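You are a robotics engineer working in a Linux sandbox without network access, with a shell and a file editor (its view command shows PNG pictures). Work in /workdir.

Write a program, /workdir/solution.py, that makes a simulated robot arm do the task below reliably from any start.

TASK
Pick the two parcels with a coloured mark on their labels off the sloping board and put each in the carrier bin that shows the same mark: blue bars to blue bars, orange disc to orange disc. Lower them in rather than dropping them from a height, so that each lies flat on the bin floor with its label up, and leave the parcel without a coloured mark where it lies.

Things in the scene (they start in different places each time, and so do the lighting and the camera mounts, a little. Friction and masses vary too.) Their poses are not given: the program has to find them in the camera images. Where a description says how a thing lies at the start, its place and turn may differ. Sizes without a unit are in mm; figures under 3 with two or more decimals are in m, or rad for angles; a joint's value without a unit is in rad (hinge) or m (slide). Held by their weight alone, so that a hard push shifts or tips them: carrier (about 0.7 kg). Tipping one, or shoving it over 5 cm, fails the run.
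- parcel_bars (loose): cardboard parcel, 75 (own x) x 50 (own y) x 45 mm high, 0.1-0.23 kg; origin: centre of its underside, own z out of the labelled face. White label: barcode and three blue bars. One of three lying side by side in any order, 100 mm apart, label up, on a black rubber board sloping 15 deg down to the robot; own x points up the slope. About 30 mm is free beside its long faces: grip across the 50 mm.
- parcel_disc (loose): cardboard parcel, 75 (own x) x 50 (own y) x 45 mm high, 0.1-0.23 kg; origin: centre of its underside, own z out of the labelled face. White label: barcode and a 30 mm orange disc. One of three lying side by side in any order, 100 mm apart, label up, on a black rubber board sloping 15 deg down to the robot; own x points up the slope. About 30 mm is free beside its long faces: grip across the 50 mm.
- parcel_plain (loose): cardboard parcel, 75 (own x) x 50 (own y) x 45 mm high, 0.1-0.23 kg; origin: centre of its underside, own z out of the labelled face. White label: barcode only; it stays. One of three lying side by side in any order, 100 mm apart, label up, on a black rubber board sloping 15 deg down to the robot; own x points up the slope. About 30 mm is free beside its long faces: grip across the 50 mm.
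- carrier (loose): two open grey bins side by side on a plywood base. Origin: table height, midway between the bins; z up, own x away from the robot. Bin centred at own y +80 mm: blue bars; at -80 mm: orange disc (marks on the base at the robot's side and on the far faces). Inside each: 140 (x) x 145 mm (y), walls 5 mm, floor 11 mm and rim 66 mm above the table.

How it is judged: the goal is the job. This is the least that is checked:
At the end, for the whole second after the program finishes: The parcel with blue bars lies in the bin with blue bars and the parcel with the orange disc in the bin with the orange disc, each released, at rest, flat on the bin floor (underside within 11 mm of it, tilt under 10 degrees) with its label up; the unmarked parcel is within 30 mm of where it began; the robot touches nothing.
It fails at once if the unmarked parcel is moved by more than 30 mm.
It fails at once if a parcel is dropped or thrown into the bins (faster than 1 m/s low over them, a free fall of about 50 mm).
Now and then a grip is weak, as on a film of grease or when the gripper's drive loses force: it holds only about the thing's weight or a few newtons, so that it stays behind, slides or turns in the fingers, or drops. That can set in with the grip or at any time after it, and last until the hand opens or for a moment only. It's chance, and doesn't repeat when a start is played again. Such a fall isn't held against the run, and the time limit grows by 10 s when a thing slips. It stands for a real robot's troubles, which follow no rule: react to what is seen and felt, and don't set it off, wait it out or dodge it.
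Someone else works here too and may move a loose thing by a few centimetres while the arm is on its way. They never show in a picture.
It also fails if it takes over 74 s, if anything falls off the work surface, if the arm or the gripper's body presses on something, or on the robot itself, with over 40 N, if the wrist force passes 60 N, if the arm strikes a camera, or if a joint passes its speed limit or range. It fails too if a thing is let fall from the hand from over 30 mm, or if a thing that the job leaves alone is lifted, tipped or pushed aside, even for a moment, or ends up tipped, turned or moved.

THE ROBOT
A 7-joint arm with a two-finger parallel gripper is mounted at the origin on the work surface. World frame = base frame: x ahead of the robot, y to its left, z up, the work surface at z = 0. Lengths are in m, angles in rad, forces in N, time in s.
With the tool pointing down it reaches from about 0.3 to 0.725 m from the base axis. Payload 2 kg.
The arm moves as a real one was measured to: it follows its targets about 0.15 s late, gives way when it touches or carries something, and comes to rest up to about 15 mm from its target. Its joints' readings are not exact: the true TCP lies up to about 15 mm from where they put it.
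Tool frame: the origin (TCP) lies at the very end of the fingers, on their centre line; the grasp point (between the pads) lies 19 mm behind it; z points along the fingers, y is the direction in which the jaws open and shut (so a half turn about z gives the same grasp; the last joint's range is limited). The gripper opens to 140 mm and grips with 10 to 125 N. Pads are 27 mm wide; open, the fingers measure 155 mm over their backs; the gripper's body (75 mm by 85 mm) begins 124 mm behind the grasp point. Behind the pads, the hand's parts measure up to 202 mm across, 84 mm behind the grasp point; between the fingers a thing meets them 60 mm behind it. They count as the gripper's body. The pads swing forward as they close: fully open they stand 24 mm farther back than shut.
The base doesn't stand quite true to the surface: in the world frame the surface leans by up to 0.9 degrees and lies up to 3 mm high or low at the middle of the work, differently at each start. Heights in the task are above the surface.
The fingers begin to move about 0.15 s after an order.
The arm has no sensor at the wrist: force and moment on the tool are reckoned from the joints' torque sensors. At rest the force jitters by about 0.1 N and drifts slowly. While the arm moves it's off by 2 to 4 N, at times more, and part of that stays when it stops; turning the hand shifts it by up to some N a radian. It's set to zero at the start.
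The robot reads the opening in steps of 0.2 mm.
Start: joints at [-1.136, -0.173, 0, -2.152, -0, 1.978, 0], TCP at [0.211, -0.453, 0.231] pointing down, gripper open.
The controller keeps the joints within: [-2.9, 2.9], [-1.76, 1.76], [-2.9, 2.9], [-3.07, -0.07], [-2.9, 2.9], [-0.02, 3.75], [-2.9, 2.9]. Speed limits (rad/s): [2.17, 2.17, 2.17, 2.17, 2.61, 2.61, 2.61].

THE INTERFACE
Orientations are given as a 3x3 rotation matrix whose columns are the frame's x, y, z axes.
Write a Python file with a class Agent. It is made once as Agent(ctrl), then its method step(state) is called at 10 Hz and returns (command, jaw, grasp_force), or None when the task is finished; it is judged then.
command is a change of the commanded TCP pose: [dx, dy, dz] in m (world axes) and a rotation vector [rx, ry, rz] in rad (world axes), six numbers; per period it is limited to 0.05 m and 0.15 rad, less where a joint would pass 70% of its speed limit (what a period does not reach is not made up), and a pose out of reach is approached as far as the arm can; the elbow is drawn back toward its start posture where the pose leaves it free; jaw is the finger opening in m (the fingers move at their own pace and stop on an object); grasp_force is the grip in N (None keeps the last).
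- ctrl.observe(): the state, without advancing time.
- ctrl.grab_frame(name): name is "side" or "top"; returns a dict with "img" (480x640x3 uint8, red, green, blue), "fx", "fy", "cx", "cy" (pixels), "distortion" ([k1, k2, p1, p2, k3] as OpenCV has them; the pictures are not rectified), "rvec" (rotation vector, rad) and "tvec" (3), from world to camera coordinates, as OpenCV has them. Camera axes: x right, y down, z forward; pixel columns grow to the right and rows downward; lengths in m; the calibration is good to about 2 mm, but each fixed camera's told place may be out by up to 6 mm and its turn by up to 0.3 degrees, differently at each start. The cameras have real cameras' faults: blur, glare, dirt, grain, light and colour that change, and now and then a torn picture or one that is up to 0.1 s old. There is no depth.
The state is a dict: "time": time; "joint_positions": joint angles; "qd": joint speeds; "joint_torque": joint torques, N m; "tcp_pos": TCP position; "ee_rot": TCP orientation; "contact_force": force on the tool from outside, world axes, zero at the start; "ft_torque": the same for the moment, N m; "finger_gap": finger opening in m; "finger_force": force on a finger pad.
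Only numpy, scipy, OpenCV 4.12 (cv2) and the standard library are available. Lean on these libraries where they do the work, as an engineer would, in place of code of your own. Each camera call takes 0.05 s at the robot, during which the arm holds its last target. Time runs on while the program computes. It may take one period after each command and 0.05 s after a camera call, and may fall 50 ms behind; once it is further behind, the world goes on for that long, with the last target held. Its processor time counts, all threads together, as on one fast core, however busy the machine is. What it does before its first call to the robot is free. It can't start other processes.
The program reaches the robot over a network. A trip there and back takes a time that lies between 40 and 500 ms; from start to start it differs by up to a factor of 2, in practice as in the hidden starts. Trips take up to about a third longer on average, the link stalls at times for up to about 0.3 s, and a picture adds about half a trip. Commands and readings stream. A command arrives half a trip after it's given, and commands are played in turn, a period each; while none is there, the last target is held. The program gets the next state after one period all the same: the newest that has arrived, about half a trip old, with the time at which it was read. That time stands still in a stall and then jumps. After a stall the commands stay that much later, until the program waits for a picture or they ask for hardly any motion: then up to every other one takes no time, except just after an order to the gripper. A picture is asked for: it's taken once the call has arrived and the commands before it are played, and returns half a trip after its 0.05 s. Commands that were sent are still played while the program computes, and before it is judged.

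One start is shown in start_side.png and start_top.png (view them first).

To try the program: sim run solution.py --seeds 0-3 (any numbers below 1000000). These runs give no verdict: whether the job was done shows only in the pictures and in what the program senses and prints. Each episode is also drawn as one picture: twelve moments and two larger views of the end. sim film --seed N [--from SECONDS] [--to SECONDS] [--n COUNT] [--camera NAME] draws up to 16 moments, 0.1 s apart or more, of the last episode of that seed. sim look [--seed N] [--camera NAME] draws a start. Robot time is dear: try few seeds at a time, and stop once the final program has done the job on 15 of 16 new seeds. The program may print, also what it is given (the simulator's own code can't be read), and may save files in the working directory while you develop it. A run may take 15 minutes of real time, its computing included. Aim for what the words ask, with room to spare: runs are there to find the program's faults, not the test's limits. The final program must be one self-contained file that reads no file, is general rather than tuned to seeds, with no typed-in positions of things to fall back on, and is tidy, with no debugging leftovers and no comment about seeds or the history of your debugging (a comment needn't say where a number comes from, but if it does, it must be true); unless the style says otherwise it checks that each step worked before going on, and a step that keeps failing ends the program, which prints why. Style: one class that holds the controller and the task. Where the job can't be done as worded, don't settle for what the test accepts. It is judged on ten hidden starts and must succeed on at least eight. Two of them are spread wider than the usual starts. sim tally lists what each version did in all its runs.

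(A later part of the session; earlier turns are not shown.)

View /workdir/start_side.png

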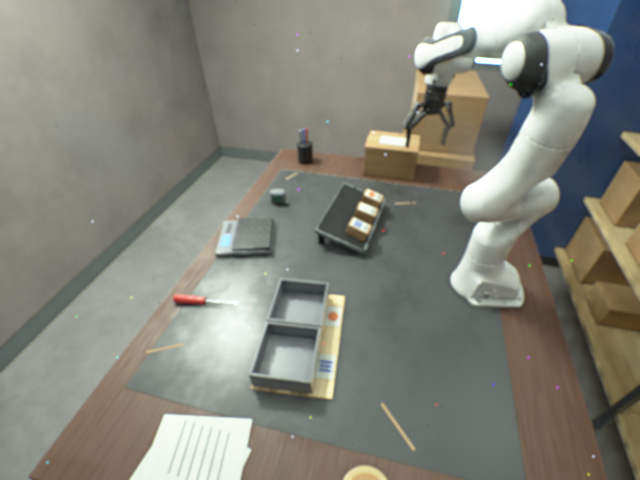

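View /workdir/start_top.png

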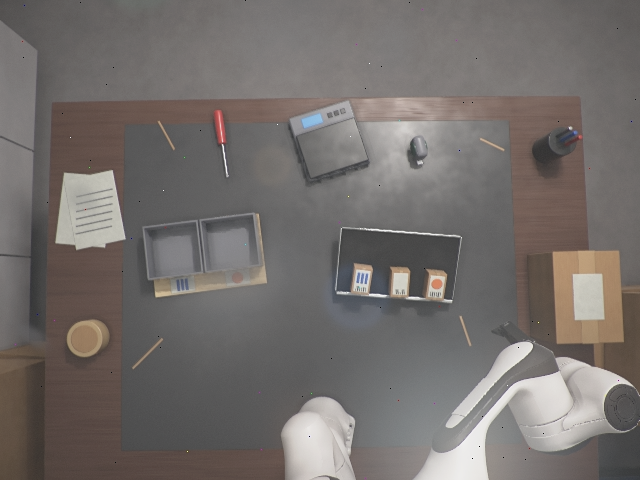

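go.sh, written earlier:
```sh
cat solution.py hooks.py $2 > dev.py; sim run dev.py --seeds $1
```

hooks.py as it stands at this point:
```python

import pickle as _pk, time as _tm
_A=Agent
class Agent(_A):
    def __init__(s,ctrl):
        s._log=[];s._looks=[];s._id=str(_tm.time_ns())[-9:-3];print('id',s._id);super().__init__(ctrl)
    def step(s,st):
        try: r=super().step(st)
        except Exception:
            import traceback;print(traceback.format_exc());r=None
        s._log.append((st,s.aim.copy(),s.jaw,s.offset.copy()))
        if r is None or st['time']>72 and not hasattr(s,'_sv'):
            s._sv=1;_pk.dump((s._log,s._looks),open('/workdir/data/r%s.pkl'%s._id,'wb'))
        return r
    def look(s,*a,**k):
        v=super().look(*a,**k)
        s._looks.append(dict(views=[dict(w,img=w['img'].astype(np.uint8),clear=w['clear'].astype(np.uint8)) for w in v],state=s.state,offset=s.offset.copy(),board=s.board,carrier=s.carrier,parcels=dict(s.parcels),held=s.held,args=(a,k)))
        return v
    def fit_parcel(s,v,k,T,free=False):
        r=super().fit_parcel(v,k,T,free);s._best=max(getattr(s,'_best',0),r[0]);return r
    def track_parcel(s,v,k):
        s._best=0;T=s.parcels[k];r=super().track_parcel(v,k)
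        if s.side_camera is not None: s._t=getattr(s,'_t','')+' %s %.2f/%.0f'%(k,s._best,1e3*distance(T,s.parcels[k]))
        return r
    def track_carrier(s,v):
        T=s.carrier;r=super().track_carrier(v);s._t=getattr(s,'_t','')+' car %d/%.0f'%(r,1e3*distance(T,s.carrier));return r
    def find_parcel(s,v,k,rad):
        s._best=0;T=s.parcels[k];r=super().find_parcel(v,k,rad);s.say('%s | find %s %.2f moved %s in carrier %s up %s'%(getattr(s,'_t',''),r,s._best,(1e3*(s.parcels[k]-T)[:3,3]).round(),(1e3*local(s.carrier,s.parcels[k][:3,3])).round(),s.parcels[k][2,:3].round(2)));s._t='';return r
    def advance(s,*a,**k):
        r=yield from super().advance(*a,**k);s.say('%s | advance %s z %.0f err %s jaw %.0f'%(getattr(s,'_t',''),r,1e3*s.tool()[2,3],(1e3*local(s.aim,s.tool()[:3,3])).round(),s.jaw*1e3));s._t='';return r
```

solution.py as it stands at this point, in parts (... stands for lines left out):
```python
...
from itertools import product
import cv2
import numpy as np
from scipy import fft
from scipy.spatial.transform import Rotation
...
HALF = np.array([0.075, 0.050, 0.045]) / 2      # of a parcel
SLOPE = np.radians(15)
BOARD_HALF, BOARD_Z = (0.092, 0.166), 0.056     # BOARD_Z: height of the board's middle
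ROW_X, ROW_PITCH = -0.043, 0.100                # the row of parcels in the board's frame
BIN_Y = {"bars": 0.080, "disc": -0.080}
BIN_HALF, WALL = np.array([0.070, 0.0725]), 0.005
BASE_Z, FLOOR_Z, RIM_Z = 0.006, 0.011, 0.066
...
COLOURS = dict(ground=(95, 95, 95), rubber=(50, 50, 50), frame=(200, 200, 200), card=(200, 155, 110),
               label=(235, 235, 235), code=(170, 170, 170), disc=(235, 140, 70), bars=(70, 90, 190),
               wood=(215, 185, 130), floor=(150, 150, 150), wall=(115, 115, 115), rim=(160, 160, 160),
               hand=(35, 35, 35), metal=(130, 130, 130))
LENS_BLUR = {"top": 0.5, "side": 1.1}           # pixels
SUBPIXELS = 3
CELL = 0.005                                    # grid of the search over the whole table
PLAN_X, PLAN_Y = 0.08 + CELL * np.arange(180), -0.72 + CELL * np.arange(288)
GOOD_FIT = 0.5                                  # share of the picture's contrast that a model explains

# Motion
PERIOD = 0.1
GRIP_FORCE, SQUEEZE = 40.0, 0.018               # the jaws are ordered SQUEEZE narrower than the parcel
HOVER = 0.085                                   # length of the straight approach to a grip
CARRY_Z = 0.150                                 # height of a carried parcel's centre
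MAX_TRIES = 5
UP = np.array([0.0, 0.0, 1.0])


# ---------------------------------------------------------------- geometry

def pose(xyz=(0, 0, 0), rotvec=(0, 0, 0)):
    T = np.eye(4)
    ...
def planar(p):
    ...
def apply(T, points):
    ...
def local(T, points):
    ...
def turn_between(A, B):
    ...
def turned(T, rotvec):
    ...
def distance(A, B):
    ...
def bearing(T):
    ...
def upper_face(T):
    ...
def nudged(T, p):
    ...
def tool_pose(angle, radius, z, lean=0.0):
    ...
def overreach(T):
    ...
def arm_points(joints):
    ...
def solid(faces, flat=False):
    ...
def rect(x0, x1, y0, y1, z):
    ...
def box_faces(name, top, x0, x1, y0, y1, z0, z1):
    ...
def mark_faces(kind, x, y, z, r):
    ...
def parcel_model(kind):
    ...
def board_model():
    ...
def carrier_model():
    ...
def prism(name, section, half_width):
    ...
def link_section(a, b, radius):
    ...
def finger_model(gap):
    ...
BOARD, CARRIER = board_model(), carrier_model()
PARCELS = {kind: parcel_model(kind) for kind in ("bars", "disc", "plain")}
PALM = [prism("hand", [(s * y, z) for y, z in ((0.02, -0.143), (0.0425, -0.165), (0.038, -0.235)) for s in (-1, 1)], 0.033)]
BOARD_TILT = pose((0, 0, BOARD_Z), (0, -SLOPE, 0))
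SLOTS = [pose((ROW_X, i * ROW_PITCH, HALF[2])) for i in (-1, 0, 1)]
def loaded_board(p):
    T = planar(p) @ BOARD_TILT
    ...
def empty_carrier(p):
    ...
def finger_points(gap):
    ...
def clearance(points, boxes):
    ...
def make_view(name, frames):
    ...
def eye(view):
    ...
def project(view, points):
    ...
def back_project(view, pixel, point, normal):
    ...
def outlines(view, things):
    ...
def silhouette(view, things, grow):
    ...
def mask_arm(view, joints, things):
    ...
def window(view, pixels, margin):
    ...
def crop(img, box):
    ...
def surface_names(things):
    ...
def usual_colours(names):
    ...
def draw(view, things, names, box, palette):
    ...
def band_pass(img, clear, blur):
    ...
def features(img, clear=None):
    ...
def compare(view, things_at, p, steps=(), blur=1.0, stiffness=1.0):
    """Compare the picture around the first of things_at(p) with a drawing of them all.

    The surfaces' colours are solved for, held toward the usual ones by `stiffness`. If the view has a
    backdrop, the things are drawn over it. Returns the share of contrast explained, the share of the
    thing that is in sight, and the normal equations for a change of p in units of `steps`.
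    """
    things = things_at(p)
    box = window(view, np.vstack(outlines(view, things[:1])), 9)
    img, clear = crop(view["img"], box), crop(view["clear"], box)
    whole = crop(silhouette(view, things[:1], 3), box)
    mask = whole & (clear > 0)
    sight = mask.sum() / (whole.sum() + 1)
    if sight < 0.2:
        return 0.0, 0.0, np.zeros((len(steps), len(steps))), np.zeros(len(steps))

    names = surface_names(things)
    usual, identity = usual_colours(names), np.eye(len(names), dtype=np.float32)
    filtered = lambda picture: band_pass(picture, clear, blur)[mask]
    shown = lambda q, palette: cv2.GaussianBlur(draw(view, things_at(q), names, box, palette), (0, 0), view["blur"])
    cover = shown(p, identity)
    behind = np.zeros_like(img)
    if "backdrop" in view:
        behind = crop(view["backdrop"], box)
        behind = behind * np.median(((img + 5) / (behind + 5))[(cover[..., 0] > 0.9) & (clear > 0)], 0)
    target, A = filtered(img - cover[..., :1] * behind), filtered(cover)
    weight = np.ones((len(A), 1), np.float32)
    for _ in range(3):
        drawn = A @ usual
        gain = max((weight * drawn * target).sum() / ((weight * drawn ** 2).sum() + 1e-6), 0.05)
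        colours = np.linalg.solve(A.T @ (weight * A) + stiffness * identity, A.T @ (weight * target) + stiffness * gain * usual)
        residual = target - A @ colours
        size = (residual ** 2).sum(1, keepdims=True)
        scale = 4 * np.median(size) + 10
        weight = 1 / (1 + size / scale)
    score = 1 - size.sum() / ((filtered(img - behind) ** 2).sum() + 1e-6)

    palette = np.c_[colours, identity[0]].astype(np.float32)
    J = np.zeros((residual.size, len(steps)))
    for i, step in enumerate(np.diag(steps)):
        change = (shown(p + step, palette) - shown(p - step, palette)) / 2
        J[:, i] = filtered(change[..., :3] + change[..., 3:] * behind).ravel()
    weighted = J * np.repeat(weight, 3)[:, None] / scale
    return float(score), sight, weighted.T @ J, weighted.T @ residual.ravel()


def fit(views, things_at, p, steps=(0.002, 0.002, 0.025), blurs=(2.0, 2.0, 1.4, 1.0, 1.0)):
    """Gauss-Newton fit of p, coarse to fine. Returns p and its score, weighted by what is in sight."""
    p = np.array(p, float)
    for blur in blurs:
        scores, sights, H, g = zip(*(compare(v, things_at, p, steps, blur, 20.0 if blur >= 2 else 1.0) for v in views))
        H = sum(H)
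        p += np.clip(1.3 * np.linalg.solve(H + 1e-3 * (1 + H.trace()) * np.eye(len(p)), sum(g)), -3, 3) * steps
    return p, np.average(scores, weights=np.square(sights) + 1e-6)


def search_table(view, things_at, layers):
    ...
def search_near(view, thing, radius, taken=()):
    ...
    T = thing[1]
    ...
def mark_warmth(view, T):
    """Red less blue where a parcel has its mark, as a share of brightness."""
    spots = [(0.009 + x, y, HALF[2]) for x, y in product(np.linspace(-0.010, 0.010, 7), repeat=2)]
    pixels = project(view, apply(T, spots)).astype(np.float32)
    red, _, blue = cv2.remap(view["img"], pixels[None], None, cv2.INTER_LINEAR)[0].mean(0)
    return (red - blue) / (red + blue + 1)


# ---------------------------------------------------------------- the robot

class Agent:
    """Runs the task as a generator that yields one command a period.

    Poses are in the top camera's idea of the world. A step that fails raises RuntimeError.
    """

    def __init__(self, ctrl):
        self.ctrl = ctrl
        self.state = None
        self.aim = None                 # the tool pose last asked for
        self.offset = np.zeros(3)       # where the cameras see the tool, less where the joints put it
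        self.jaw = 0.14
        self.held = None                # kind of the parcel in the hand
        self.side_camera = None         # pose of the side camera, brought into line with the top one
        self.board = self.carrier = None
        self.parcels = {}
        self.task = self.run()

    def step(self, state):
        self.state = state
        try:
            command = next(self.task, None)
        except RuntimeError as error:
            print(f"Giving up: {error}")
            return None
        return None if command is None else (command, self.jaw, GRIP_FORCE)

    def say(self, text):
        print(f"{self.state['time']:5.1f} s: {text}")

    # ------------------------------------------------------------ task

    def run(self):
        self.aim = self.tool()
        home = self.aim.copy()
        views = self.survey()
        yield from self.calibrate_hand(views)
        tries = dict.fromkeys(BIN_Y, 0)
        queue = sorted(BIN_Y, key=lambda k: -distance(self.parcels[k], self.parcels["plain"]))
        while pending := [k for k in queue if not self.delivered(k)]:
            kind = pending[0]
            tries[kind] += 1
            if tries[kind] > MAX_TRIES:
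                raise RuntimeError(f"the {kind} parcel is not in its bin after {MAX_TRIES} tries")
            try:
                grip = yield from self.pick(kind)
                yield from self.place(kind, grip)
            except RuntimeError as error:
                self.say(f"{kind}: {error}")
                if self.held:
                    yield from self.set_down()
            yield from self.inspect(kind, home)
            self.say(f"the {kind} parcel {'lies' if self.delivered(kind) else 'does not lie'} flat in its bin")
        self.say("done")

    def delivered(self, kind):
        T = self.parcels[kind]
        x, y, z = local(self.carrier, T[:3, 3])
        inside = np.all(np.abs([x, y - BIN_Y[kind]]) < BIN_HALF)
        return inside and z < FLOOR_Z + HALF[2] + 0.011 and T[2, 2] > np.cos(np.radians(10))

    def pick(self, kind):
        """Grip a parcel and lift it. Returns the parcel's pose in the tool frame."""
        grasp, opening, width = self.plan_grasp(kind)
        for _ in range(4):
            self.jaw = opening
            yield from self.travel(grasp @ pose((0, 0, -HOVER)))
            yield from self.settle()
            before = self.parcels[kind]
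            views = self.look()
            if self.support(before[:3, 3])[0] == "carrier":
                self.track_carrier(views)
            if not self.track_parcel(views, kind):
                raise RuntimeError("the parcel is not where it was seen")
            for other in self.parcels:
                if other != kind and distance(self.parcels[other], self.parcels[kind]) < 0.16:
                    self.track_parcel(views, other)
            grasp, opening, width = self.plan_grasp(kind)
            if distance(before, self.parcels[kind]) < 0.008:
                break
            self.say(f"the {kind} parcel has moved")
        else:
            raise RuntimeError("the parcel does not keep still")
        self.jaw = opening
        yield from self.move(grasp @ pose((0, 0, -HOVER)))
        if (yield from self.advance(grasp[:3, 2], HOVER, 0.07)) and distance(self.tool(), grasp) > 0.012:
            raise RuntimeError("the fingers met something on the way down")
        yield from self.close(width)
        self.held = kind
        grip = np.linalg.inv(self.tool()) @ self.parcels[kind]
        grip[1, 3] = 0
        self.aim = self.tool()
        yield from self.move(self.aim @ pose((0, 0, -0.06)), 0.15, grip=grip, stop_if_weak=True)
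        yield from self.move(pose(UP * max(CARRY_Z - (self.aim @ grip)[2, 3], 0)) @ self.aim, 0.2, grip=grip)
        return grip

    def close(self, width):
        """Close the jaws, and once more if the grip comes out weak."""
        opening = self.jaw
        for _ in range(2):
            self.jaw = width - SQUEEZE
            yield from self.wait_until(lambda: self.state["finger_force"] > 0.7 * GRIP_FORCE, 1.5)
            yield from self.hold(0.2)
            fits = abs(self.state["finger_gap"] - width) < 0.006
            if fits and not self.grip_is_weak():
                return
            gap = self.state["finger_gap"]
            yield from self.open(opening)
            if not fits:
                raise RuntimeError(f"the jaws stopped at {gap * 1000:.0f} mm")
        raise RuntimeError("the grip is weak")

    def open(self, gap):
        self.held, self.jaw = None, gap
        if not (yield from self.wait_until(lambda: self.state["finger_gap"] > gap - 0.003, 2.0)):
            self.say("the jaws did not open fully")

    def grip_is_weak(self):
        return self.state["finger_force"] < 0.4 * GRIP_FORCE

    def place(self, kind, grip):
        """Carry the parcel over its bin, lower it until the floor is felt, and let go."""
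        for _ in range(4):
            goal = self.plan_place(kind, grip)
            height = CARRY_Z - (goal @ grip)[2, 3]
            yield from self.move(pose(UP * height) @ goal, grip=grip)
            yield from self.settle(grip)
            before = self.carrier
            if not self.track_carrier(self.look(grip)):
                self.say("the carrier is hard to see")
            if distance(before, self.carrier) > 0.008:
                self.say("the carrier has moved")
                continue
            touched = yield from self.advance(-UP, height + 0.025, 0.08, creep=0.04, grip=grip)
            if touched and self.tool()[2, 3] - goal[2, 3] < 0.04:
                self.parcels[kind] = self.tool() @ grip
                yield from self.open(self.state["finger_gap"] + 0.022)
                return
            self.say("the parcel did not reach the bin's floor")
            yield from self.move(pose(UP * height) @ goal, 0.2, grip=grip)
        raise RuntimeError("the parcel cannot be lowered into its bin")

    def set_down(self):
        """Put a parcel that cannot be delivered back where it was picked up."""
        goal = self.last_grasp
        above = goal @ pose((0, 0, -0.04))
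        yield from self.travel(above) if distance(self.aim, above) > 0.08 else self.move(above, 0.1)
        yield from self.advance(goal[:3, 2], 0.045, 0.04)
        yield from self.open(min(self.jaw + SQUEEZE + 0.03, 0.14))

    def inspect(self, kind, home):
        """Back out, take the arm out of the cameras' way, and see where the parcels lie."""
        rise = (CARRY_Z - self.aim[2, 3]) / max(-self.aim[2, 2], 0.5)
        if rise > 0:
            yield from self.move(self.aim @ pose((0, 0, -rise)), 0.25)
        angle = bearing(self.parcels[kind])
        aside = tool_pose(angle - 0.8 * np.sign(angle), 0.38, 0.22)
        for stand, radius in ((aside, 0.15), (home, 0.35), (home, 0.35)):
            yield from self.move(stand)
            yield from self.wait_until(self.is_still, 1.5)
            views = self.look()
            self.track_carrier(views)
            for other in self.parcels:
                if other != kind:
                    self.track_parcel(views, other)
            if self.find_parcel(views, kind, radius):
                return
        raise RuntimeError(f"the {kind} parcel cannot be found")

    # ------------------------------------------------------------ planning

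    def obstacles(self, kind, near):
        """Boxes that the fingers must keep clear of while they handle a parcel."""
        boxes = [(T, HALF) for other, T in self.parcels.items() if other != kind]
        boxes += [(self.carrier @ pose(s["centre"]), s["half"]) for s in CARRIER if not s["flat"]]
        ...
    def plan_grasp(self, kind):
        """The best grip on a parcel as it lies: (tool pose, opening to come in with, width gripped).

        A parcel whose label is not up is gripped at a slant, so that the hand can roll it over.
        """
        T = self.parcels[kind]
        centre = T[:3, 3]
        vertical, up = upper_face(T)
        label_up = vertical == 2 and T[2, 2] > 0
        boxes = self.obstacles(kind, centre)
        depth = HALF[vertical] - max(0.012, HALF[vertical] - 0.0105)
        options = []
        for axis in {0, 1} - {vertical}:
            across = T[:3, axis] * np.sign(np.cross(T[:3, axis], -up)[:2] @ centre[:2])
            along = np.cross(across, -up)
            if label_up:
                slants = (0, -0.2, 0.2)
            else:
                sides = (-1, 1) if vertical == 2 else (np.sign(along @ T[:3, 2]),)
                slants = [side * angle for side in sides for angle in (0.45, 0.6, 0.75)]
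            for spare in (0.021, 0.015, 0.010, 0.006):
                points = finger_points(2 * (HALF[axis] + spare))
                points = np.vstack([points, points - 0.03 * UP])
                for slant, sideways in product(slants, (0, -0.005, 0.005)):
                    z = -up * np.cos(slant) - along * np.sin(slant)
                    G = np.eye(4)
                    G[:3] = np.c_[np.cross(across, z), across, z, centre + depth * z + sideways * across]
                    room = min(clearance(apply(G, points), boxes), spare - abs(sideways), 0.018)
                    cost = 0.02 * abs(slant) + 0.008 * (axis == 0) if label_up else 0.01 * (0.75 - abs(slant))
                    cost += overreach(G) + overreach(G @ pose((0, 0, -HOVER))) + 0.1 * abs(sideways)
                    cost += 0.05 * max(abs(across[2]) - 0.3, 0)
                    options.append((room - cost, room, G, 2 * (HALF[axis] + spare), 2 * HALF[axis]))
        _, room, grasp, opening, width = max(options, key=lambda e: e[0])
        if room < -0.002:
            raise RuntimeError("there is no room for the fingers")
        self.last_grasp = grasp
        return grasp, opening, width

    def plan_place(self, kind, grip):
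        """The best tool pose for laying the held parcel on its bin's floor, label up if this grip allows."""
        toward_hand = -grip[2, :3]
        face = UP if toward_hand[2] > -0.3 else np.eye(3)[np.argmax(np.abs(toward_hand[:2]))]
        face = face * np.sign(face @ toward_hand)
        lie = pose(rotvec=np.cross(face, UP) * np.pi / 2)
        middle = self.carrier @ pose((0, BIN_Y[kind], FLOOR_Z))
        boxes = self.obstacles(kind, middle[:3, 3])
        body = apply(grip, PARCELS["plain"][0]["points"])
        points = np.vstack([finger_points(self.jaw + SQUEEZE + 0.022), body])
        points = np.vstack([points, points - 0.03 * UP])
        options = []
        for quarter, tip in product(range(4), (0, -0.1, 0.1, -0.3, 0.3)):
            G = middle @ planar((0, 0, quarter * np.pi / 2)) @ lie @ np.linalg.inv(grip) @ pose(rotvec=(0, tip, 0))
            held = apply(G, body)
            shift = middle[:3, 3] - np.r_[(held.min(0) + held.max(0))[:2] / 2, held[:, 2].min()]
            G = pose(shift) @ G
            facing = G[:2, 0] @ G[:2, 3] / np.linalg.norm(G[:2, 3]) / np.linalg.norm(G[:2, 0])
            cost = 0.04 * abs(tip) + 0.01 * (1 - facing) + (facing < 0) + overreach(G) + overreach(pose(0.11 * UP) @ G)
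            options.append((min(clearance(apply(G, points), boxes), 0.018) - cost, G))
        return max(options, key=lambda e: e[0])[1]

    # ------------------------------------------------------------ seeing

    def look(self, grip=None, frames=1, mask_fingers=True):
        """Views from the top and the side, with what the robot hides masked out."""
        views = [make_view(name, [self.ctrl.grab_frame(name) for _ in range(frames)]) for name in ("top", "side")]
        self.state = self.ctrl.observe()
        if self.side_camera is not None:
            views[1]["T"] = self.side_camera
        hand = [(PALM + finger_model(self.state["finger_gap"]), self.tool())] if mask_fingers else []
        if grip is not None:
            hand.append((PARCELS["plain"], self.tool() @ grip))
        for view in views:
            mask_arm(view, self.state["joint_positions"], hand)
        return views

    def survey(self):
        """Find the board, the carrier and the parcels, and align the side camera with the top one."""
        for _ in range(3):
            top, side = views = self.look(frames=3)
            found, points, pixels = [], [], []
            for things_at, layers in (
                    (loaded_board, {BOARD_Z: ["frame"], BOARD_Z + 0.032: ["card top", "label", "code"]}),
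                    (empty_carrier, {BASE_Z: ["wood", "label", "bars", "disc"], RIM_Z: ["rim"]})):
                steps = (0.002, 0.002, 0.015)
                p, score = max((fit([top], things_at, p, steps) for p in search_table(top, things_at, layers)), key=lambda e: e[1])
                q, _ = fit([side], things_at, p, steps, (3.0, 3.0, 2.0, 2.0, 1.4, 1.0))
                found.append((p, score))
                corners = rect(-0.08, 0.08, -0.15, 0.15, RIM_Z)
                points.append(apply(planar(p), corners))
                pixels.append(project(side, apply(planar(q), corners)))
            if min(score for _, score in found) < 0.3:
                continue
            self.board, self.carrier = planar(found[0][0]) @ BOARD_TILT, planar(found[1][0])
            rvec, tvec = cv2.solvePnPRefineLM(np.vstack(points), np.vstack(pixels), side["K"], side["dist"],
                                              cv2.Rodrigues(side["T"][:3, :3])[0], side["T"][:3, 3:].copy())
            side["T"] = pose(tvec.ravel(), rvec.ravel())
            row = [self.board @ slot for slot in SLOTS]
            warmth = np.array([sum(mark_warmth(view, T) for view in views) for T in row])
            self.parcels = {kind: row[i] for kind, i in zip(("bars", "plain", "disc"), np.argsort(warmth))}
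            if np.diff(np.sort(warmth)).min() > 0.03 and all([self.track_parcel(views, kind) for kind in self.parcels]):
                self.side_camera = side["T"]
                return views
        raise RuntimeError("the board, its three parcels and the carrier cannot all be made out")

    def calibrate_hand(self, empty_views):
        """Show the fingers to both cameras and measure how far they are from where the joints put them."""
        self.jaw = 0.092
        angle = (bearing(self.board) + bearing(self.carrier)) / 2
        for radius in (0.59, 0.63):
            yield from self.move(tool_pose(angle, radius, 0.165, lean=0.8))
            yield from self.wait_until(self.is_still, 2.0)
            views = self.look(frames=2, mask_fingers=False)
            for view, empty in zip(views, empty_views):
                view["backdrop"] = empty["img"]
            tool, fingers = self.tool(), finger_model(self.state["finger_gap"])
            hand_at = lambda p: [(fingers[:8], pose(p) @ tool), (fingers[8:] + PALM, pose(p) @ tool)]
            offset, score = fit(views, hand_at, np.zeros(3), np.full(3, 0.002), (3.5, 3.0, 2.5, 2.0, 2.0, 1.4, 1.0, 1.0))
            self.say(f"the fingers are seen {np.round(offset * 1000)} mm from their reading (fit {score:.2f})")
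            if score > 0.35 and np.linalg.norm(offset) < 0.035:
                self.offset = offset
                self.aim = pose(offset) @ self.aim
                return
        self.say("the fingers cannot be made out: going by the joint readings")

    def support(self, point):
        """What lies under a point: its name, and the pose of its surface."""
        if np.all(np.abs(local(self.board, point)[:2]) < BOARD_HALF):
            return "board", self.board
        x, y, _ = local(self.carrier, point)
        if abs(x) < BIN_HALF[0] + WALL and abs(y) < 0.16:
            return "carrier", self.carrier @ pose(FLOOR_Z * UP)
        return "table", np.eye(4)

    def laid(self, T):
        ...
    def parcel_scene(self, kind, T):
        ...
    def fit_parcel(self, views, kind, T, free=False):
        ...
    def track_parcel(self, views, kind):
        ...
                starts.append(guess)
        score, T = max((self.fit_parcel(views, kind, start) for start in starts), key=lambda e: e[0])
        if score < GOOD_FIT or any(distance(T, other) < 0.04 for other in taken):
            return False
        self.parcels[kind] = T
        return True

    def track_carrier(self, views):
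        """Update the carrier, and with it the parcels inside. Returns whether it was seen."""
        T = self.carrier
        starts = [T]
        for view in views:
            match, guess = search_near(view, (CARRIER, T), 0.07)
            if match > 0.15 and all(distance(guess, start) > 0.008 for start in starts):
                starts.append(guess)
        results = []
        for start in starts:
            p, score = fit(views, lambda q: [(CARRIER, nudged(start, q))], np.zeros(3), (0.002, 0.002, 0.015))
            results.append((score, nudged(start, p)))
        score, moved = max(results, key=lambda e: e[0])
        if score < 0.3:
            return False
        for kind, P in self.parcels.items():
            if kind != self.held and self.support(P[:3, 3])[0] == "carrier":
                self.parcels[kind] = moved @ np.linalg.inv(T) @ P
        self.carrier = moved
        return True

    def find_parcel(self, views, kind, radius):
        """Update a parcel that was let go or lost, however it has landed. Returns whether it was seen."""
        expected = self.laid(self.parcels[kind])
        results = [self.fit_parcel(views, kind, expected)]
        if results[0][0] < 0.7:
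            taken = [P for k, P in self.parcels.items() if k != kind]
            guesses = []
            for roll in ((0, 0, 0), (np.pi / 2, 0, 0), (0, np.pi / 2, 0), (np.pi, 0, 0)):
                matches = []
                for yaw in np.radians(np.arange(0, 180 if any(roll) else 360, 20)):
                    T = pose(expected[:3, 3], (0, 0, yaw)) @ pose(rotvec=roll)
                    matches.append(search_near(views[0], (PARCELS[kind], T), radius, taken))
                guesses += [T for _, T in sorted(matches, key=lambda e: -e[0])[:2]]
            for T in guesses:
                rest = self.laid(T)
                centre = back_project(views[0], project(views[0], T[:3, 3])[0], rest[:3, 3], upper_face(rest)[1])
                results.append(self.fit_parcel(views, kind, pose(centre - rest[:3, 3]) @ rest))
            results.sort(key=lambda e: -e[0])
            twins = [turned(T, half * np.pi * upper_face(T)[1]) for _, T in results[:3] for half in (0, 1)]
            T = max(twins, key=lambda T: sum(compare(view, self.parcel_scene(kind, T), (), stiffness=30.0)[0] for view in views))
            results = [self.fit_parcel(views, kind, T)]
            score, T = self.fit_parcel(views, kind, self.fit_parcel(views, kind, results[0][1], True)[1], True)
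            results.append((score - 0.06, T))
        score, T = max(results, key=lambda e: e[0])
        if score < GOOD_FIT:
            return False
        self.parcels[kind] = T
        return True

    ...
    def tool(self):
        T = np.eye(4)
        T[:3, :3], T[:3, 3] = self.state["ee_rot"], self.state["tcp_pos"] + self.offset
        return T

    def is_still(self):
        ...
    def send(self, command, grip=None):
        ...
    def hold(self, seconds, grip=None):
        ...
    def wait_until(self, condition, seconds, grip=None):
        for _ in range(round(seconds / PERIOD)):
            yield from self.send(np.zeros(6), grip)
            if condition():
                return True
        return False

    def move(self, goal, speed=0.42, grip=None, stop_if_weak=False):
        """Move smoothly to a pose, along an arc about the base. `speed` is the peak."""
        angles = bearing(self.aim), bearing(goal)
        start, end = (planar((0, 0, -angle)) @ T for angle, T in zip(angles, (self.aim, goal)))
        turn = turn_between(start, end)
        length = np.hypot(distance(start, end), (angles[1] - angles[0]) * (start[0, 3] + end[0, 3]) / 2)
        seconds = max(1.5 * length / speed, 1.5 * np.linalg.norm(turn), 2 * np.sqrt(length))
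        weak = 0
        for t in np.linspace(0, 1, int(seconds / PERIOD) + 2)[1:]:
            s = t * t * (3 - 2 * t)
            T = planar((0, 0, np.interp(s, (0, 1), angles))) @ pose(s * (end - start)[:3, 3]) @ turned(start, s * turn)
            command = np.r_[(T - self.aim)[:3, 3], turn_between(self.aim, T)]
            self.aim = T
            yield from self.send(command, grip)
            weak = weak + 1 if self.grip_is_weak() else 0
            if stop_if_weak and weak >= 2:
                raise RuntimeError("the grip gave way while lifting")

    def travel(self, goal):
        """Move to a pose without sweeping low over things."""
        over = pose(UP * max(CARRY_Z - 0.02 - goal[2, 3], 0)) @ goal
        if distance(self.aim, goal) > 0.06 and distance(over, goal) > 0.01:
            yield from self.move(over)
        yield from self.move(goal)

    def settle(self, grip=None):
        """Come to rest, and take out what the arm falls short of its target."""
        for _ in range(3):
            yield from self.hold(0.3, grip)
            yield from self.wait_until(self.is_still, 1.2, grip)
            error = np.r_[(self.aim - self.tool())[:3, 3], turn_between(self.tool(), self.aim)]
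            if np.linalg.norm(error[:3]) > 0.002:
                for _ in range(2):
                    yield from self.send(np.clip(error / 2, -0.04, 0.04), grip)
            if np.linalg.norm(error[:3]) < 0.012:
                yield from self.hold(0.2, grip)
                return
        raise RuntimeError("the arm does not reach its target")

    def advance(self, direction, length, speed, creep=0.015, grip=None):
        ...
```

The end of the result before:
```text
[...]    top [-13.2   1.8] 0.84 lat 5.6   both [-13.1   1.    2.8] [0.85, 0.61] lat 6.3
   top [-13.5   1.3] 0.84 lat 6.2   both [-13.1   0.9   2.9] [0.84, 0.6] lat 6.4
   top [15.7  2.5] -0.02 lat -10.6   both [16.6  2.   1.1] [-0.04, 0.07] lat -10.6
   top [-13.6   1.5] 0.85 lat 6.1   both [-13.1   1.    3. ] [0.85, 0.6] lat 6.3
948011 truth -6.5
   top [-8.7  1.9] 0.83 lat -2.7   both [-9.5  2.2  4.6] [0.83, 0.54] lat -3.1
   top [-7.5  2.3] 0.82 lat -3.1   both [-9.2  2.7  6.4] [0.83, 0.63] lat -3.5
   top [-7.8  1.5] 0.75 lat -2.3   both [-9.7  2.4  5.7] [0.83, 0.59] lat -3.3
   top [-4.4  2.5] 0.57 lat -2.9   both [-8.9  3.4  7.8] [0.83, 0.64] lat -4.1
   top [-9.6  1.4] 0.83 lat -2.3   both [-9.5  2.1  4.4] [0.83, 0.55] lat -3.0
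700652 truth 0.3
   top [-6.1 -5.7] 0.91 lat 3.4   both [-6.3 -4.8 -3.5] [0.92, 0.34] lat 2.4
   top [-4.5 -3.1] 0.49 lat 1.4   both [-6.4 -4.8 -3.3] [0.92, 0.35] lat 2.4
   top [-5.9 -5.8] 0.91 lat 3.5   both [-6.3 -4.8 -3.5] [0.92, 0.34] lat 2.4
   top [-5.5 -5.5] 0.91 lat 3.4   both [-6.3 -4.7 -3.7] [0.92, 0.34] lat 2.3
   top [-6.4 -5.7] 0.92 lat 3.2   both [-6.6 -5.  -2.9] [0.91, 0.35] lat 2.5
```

```bash
cd /workdir; python3 - <<'E'
s=open('solution.py').read()
def rep(a,b):
    global s
    assert s.count(a)==1,(s.count(a),a)
    s=s.replace(a,b)
def between(a,b,new):
    global s
    i=s.index(a);j=s.index(b,i);s=s[:i]+new+s[j:]
rep('''        self.offset = np.zeros(3)       # where the cameras see the tool, less where the joints put it
''','''        self.offset = np.zeros(3)       # tool as seen less tool as read, in axes that turn with the arm
        self.calibrated = False
''')
rep('''        self.side_camera = None ''','''        self.picked_at = None           # tool pose of the last grip
        self.side_camera = None ''')
between("    def run(self):","    def delivered",'''    def run(self):
        self.aim = self.tool()
        home = self.aim.copy()
        self.survey()
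        tries = dict.fromkeys(BIN_Y, 0)
        queue = sorted(BIN_Y, key=lambda k: -distance(self.parcels[k], self.parcels["plain"]))
        while pending := [k for k in queue if not self.delivered(k)]:
            kind = pending[0]
            tries[kind] += 1
            if tries[kind] > MAX_TRIES:
                raise RuntimeError(f"the {kind} parcel is not in its bin after {MAX_TRIES} tries")
            before = self.parcels[kind]
            try:
                grip = yield from self.pick(kind)
                yield from self.place(kind, grip)
                upcoming = pending[1] if len(pending) > 1 else None
            except RuntimeError as error:
                self.say(f"{kind}: {error}")
                if self.held:
                    yield from self.put_back()
                upcoming = kind if distance(before, self.parcels[kind]) < 0.08 else None
            yield from self.inspect(kind, upcoming, home)
            self.say(f"the {kind} parcel {'lies' if self.delivered(kind) else 'does not lie'} flat in its bin")
        self.say("done")

''')
between("    def pick(self, kind):","    def close(",'''    def pick(self, kind):
        """Grip a parcel and lift it. Returns the parcel's pose in the tool frame."""
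        if not self.calibrated:
            yield from self.calibrate_hand(kind)
        grasp, self.jaw, width = self.plan_grasp(kind)
        for _ in range(4):
            yield from self.travel(grasp @ BACK)
            yield from self.settle()
            before = self.parcels[kind]
            if not (self.track_around(self.look(), kind) or self.track_around(self.look(frames=2), kind)):
                raise RuntimeError("the parcel is not where it was seen")
            grasp, self.jaw, width = self.plan_grasp(kind)
            if distance(self.aim, grasp @ BACK) < 0.012 and distance(before, self.parcels[kind]) < 0.008:
                break
            self.say(f"the {kind} parcel or its neighbour has moved")
        else:
            raise RuntimeError("the parcel does not keep still")
        if room_needed := self.jaw - self.state["finger_gap"] > 0.003:
            yield from self.open(self.jaw)
        yield from self.move(grasp @ BACK)
        if (yield from self.advance(grasp[:3, 2], HOVER, 0.07)) and distance(self.tool(), grasp) > 0.016:
            self.calibrated = False
            raise RuntimeError("the fingers met something on the way down")
        yield from self.close(width)
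        self.held, self.picked_at = kind, self.tool()
        grip = np.linalg.inv(self.tool()) @ self.parcels[kind]
        grip[1, 3] = 0
        rise = max(CARRY_Z - self.parcels[kind][2, 3], 0.06)
        yield from self.move(pose(rise * upper_face(self.parcels[kind])[1]) @ self.aim, 0.2, grip, stop_if_weak=True)
        return grip

''')
rep('''        if room_needed := self.jaw - self.state["finger_gap"] > 0.003:
''','''        if self.state["finger_gap"] < self.jaw - 0.003:
''')
rep("MAX_TRIES = 5\n","RELEASE = 0.018                                 # how much the jaws open to let go\nMAX_TRIES = 5\n")
rep('self.state["finger_gap"] + 0.022','self.state["finger_gap"] + RELEASE')
rep('self.jaw + SQUEEZE + 0.022','self.jaw + SQUEEZE + RELEASE')
rep("SLOTS = [","BACK = pose((0, 0, -HOVER))\nSLOTS = [")
rep("overreach(G @ pose((0, 0, -HOVER)))","overreach(G @ BACK)")
rep("        self.last_grasp = grasp\n","")
rep("creep=0.04, grip","creep=0.045, grip")
rep("goal[2, 3] < 0.04:","goal[2, 3] < 0.045:")
rep('''        for _ in range(4):
            goal = self.plan_place''','''        for _ in range(3):
            goal = self.plan_place''')
between("    def set_down","    # ------------------------------------------------------------ planning",'''    def put_back(self):
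        """Set the held parcel down where it was picked up."""
        up = upper_face(self.parcels[self.held])[1]
        if distance(self.aim, self.picked_at) > 0.13:
            yield from self.travel(pose(HOVER * up) @ self.picked_at)
        yield from self.advance(-up, (self.aim - self.picked_at)[:3, 3] @ up + 0.005, 0.08, creep=0.035)
        yield from self.open(self.jaw + SQUEEZE + RELEASE)

    def inspect(self, kind, upcoming, home):
        """Back out and see where a parcel lies, from above the `upcoming` parcel if that is enough."""
        rise = (CARRY_Z - 0.02 - self.aim[2, 3]) / max(-self.aim[2, 2], 0.5)
        if rise > 0:
            yield from self.move(self.aim @ pose((0, 0, -rise)), 0.25)
        angle = bearing(self.parcels[kind])
        stands = [(tool_pose(angle - 0.8 * np.sign(angle + 0.3), 0.38, 0.22), 0.2), (home, 0.4), (home, 0.4)]
        if upcoming:
            grasp, self.jaw, _ = self.plan_grasp(upcoming)
            stands.insert(0, (grasp @ BACK, 0.0 if upcoming == kind else 0.2))
        for stand, radius in stands:
            yield from self.travel(stand)
            yield from self.wait_until(self.is_still, 1.5)
            views = self.look()
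            self.track_carrier(views)
            for other in self.parcels:
                if other != kind:
                    self.track_parcel(views, other)
            if self.find_parcel(views, kind, radius):
                return
        raise RuntimeError(f"the {kind} parcel cannot be found")

''')
between("    def look(self","    def survey",'''    def look(self, grip=None, frames=1, cameras=("top", "side")):
        """Views from the cameras, with what the robot and its load hide masked out."""
        views = [make_view(name, [self.ctrl.grab_frame(name) for _ in range(frames)]) for name in cameras]
        self.state = self.ctrl.observe()
        hand = [(PALM + finger_model(self.state["finger_gap"]), self.tool())]
        if grip is not None:
            hand.append((PARCELS["plain"], self.tool() @ grip))
        for name, view in zip(cameras, views):
            view["T"] = self.cameras.get(name, view["T"])
            mask_arm(view, self.state["joint_positions"], hand)
        return views

''')
rep("        self.side_camera = None         # pose of the side camera, brought into line with the top one\n","        self.cameras = {}               # their poses, the side one brought into line with the top one\n")
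rep('''                self.side_camera = side["T"]
                return views''','''                self.cameras = {"top": top["T"], "side": side["T"]}
                return''')
between("    def calibrate_hand","    def support",'''    def calibrate_hand(self, kind):
        """Measure the error of the joint readings by showing the top camera the shut fingers over a parcel.

        The error depends on the wrist's posture, so the hand leans only as far as the view needs.
        A second picture with the jaws open gives the backdrop.
        """
        for _ in range(2):
            grasp, opening, _ = self.plan_grasp(kind)
            axis, up = upper_face(self.parcels[kind])
            spot = self.parcels[kind][:3, 3] + HALF[axis] * up + 0.012 * grasp[:3, 0]
            ray = local(self.cameras["top"], np.zeros(3)) - spot
            ray /= np.linalg.norm(ray)
            above = pose(spot + 0.05 * ray - grasp[:3, 3]) @ grasp
            leans = np.linspace(0.45 - np.arcsin(ray @ grasp[:3, 0]), 0, 10)
            self.jaw = 0.0
            yield from self.travel(min((above @ pose(rotvec=(0, lean, 0)) for lean in leans), key=lambda T: max(overreach(T), 0.01)))
            yield from self.wait_until(lambda: self.is_still() and self.state["finger_gap"] < 0.003, 2.0)
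            shut, = self.look(frames=2, cameras=["top"])
            tool, fingers = self.tool(), finger_model(self.state["finger_gap"])
            yield from self.open(max(opening, 0.092))
            empty, = self.look(frames=2, cameras=["top"])
            view = dict(shut, clear=empty["clear"], backdrop=empty["img"])
            hand_at = lambda p: [(part, pose((*p, 0)) @ tool) for part in (fingers[:4], fingers[4:] + PALM)]
            guesses = product(np.linspace(-0.024, 0.024, 7), repeat=2)
            shift, score = fit([view], hand_at, max(guesses, key=lambda p: compare(view, hand_at, p, (), 2.0, 20.0)[0]), (0.002, 0.002))
            self.say(f"the fingers are seen {np.round(shift * 1000)} mm from where they were expected (fit {score:.2f})")
            if score > GOOD_FIT:
                self.offset += local(planar((0, 0, bearing(tool))), (*shift, 0))
                self.aim = pose((*shift, 0)) @ self.aim
                break
            self.track_around([empty], kind)
        else:
            self.say("the fingers cannot be made out: going by the joint readings")
        self.calibrated = True

''')
rep('''    def track_carrier(self''','''    def track_around(self, views, kind):
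        """Update a parcel and what stands next to it. Returns whether the parcel was seen."""
        if self.support(self.parcels[kind][:3, 3])[0] == "carrier":
            self.track_carrier(views)
        for other, T in self.parcels.items():
            if other != kind and distance(T, self.parcels[kind]) < 0.16:
                self.track_parcel(views, other)
        return self.track_parcel(views, kind)

    def track_carrier(self''')
rep('''        if results[0][0] < 0.7:
''','''        if results[0][0] < 0.7:
            if not radius:
                return False
''')
rep('''        T[:3, :3], T[:3, 3] = self.state["ee_rot"], self.state["tcp_pos"] + self.offset
        return T''','''        T[:3, :3], T[:3, 3] = self.state["ee_rot"], self.state["tcp_pos"]
        return pose(apply(planar((0, 0, bearing(T))), self.offset)) @ T''')
rep('''            if np.linalg.norm(error[:3]) < 0.012:
                yield from self.hold(0.2, grip)
''','''            if np.linalg.norm(error[:3]) < 0.015:
''')
rep('''    return p, np.average(scores, weights=np.square(sights) + 1e-6)''','''    return p, np.average(scores, weights=np.square(sights) + 1e-6) * min(sum(sights) / 0.4, 1)''')
rep("def move(self, goal, speed=0.42,","def move(self, goal, speed=0.5,")
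rep("yield from self.move(pose(UP * height) @ goal, grip=grip)","yield from self.move(pose(UP * height) @ goal, 0.45, grip)")
rep("CARRY_Z = 0.150 ","CARRY_Z = 0.160 ")
rep("max(CARRY_Z - 0.02 - goal[2, 3], 0)) @ goal","max(CARRY_Z - 0.03 - goal[2, 3], 0)) @ goal")
open('solution.py','w').write(s)
h=open('hooks.py').read().replace("s.side_camera is not None","s.cameras")
open('hooks.py','w').write(h)
E
bash go.sh 4-11 | grep -v drawn
```

```text
seed 4: ran (44.7 s, 2.06 s of it while the program computed)
  peaks (forces smoothed over 0.04 s; joint_speed as a share of its limit): {'wrist_N': 13.85, 'joint_speed': 0.51}
  printed:
    id 746919
      5.7 s: the fingers are seen [-13.  -3.] mm from where they were expected (fit 0.61)
     10.6 s:  bars 0.96/1 disc 0.87/3 | advance False z 57 err [-1. -0. -1.] jaw 92
     19.6 s:  car 1/0 | advance True z 35 err [-1.  0. -3.] jaw 32
     24.6 s:  car 1/0 bars 0.82/1 plain 0.95/1 | find True 0.92 moved [  3.   1. -10.] in carrier [  2. -78.  34.] up [ 0. -0.  1.]
     24.6 s: the disc parcel lies flat in its bin
     29.8 s:  plain 0.95/0 bars 0.81/0 | advance False z 57 err [-1.  0. -2.] jaw 92
     38.5 s:  car 1/1 | advance True z 19 err [ 6.  0. -3.] jaw 32
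     42.9 s:  car 1/1 plain 0.94/1 disc 0.91/0 | find True 0.91 moved [1. 2. 6.] in carrier [ 7. 83. 34.] up [-0.  0.  1.]
     42.9 s: the bars parcel lies flat in its bin
     42.9 s: done
seed 5: ran (42.65 s, 2.28 s of it while the program computed)
  peaks (forces smoothed over 0.04 s; joint_speed as a share of its limit): {'wrist_N': 11.65, 'joint_speed': 0.66}
  printed:
    id 762732
      4.9 s: the fingers are seen [-5.  8.] mm from where they were expected (fit 0.65)
      8.6 s:  plain 0.94/0 bars 0.89/1 | advance False z 59 err [-2. -1. -4.] jaw 92
     18.8 s:  car 1/1 | advance True z 44 err [-2.  0. -3.] jaw 32
     22.4 s:  car 1/0 plain 0.95/1 disc 0.92/1 | find True 0.87 moved [ -0.   7. -17.] in carrier [-4. 87. 33.] up [ 0. -0.  1.]
     22.4 s: the bars parcel lies flat in its bin
     27.3 s:  plain 0.84/1 disc 0.91/0 | advance False z 59 err [-0. -1. -3.] jaw 92
     36.5 s:  car 1/0 | advance True z 37 err [-1.  1. -3.] jaw 32
     40.9 s:  car 1/0 bars 0.87/0 plain 0.96/1 | find True 0.89 moved [  2.   4. -10.] in carrier [  1. -76.  34.] up [0. 0. 1.]
     40.9 s: the disc parcel lies flat in its bin
     40.9 s: done
seed 6: ran (46.75 s, 2.26 s of it while the program computed)
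  peaks (forces smoothed over 0.04 s; joint_speed as a share of its limit): {'wrist_N': 18.2, 'joint_speed': 0.5}
  printed:
    id 650151
      7.6 s: the fingers are seen [-13.   1.] mm from where they were expected (fit 0.62)
     12.2 s:  bars 0.88/1 disc 0.88/0 | advance False z 57 err [-1.  2. -1.] jaw 92
     22.7 s:  car 1/1 | advance True z 27 err [-1.  0. -3.] jaw 32
     27.2 s:  car 1/1 bars 0.88/1 plain 0.91/0 | find True 0.93 moved [ 3. -4. -2.] in carrier [  4. -84.  34.] up [0. 0. 1.]
     27.2 s: the disc parcel lies flat in its bin
     32.7 s:  plain 0.91/0 bars 0.89/0 | advance False z 58 err [ 0. -0. -1.] jaw 92
     40.4 s:  car 1/1 | advance True z 28 err [-1.  0. -3.] jaw 32
     45.0 s:  car 1/1 plain 0.90/0 disc 0.92/0 | find True 0.94 moved [ 1. -3. -3.] in carrier [ 1. 77. 34.] up [ 0. -0.  1.]
     45.0 s: the bars parcel lies flat in its bin
     45.0 s: done
seed 7: ran (42.09 s, 3.41 s of it while the program computed)
  peaks (forces smoothed over 0.04 s; joint_speed as a share of its limit): {'wrist_N': 11.67, 'joint_speed': 0.78}
  printed:
    id 662705
      4.7 s: the fingers are seen [-9.  2.] mm from where they were expected (fit 0.62)
      8.5 s:  plain 0.92/0 disc 0.94/0 | advance False z 59 err [-2. -0. -4.] jaw 92
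     17.9 s:  car 1/1 | advance True z 41 err [-2.  0. -3.] jaw 32
     21.8 s:  car 1/0 bars 0.90/1 plain 0.81/0 | find True 0.89 moved [ -6.  12. -13.] in carrier [ -6. -67.  34.] up [0. 0. 1.]
     21.8 s: the disc parcel lies flat in its bin
     26.2 s:  plain 0.66/1 bars 0.92/1 | advance False z 58 err [-1. -0. -2.] jaw 92
     34.3 s:  car 1/0 | advance True z 36 err [-0.  0. -3.] jaw 32
     39.0 s:  car 1/0 plain 0.94/0 disc 0.89/0 | find True 0.91 moved [ -6.  12. -10.] in carrier [-4. 93. 34.] up [0. 0. 1.]
     39.0 s: the bars parcel lies flat in its bin
     39.0 s: done
seed 8: ran (48.84 s, 2.5 s of it while the program computed)
  peaks (forces smoothed over 0.04 s; joint_speed as a share of its limit): {'wrist_N': 13.68, 'joint_speed': 0.46}; upsets: ['carrier was moved 16 mm at 16.2 s']
  printed:
    id 912144
      7.7 s: the fingers are seen [-6. -6.] mm from where they were expected (fit 0.84)
     12.4 s:  bars 0.91/0 disc 0.69/1 | advance False z 59 err [-1.  0. -3.] jaw 92
     20.3 s: the carrier has moved
     24.8 s:  car 1/16 car 1/0 | advance True z 32 err [-1.  0. -3.] jaw 32
     29.7 s:  car 1/1 bars 0.76/3 plain 0.90/0 | find True 0.85 moved [ 7.  4. -6.] in carrier [  7. -76.  34.] up [-0. -0.  1.]
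     29.7 s: the disc parcel lies flat in its bin
     34.4 s:  plain 0.90/0 bars 0.64/0 | advance False z 56 err [-0.  1.  0.] jaw 92
     42.4 s:  car 1/1 | advance True z 28 err [-0.  0. -3.] jaw 32
     47.0 s:  car 1/1 plain 0.84/0 disc 0.86/0 | find True 0.88 moved [ 5.  5. -5.] in carrier [ 6. 86. 34.] up [-0. -0.  1.]
     47.0 s: the bars parcel lies flat in its bin
     47.0 s: done
seed 9: ran (43.27 s, 2.51 s of it while the program computed)
  peaks (forces smoothed over 0.04 s; joint_speed as a share of its limit): {'wrist_N': 11.36, 'joint_speed': 0.52}; upsets: ['carrier was moved 22 mm at 11.8 s']
  printed:
    id 066309
      5.1 s: the fingers are seen [-2.  5.] mm from where they were expected (fit 0.65)
      8.9 s:  bars 0.73/1 disc 0.87/0 | advance False z 59 err [-1.  1. -3.] jaw 92
     14.0 s: the carrier has moved
     18.8 s:  car 1/22 car 1/0 | advance True z 28 err [-0. -1. -3.] jaw 32
     23.3 s:  car 1/1 bars 0.90/2 plain 0.71/1 | find True 0.84 moved [-1.  6. -1.] in carrier [  0. -74.  34.] up [ 0. -0.  1.]
     23.3 s: the disc parcel lies flat in its bin
     27.4 s:  plain 0.62/1 bars 0.90/0 | advance False z 58 err [-1. -2. -2.] jaw 92
     36.5 s:  car 1/0 | advance True z 26 err [-1. -0. -3.] jaw 32
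     41.4 s:  car 1/0 plain 0.91/1 disc 0.84/0 | find True 0.81 moved [-1.  4. -2.] in carrier [-1. 85. 34.] up [-0.  0.  1.]
     41.4 s: the bars parcel lies flat in its bin
     41.4 s: done
seed 10: ran (50.79 s, 2.21 s of it while the program computed)
  peaks (forces smoothed over 0.04 s; joint_speed as a share of its limit): {'wrist_N': 11.85, 'joint_speed': 0.53}
  printed:
    id 407240
      7.2 s: the fingers are seen [-11.   2.] mm from where they were expected (fit 0.72)
     12.1 s:  bars 0.95/1 disc 0.77/2 | advance False z 60 err [-2.  0. -5.] jaw 92
     22.9 s:  car 1/1 | advance True z 33 err [-1.  0. -3.] jaw 32
     28.4 s:  car 1/1 bars 0.86/0 plain 0.95/1 | find True 0.94 moved [ 4.  3. -5.] in carrier [  5. -77.  34.] up [0. 0. 1.]
     28.4 s: the disc parcel lies flat in its bin
     33.9 s:  plain 0.94/0 bars 0.90/1 | advance False z 56 err [-2.  1. -0.] jaw 92
     44.5 s:  car 1/1 | advance True z 25 err [ 0.  0. -3.] jaw 32
     49.1 s:  car 1/1 plain 0.94/1 disc 0.87/0 | find True 0.92 moved [ 2.  1. -1.] in carrier [ 4. 80. 34.] up [ 0. -0.  1.]
     49.1 s: the bars parcel lies flat in its bin
     49.1 s: done
seed 11: ran (43.98 s, 2.25 s of it while the program computed)
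  peaks (forces smoothed over 0.04 s; joint_speed as a share of its limit): {'wrist_N': 13.95, 'joint_speed': 0.51}
  printed:
    id 858205
      5.3 s: the fingers are seen [-24. -24.] mm from where they were expected (fit 0.00)
      7.2 s: the fingers are seen [-24. -24.] mm from where they were expected (fit 0.00)
      7.2 s: the fingers cannot be made out: going by the joint readings
     11.7 s:  disc 0.97/1 bars 0.97/1 disc 0.97/0 bars 0.97/0 disc 0.91/1 bars 0.83/1 | advance False z 57 err [-0.  0. -1.] jaw 92
     20.3 s:  car 1/2 | advance True z 38 err [-2.  0. -3.] jaw 32
     24.9 s:  car 1/2 plain 0.90/2 disc 0.87/1 | find True 0.88 moved [  7.   8. -13.] in carrier [ 3. 89. 33.] up [0. 0. 1.]
     24.9 s: the bars parcel lies flat in its bin
     29.4 s:  plain 0.91/0 disc 0.77/1 | advance False z 56 err [-0.  1.  1.] jaw 92
     37.9 s:  car 1/1 | advance True z 37 err [-2. -0. -4.] jaw 32
     42.3 s:  car 1/1 bars 0.83/1 plain 0.91/1 | find True 0.87 moved [  8.   8. -15.] in carrier [  4. -69.  33.] up [-0.  0.  1.]
     42.3 s: the disc parcel lies flat in its bin
     42.3 s: done
8 run
```

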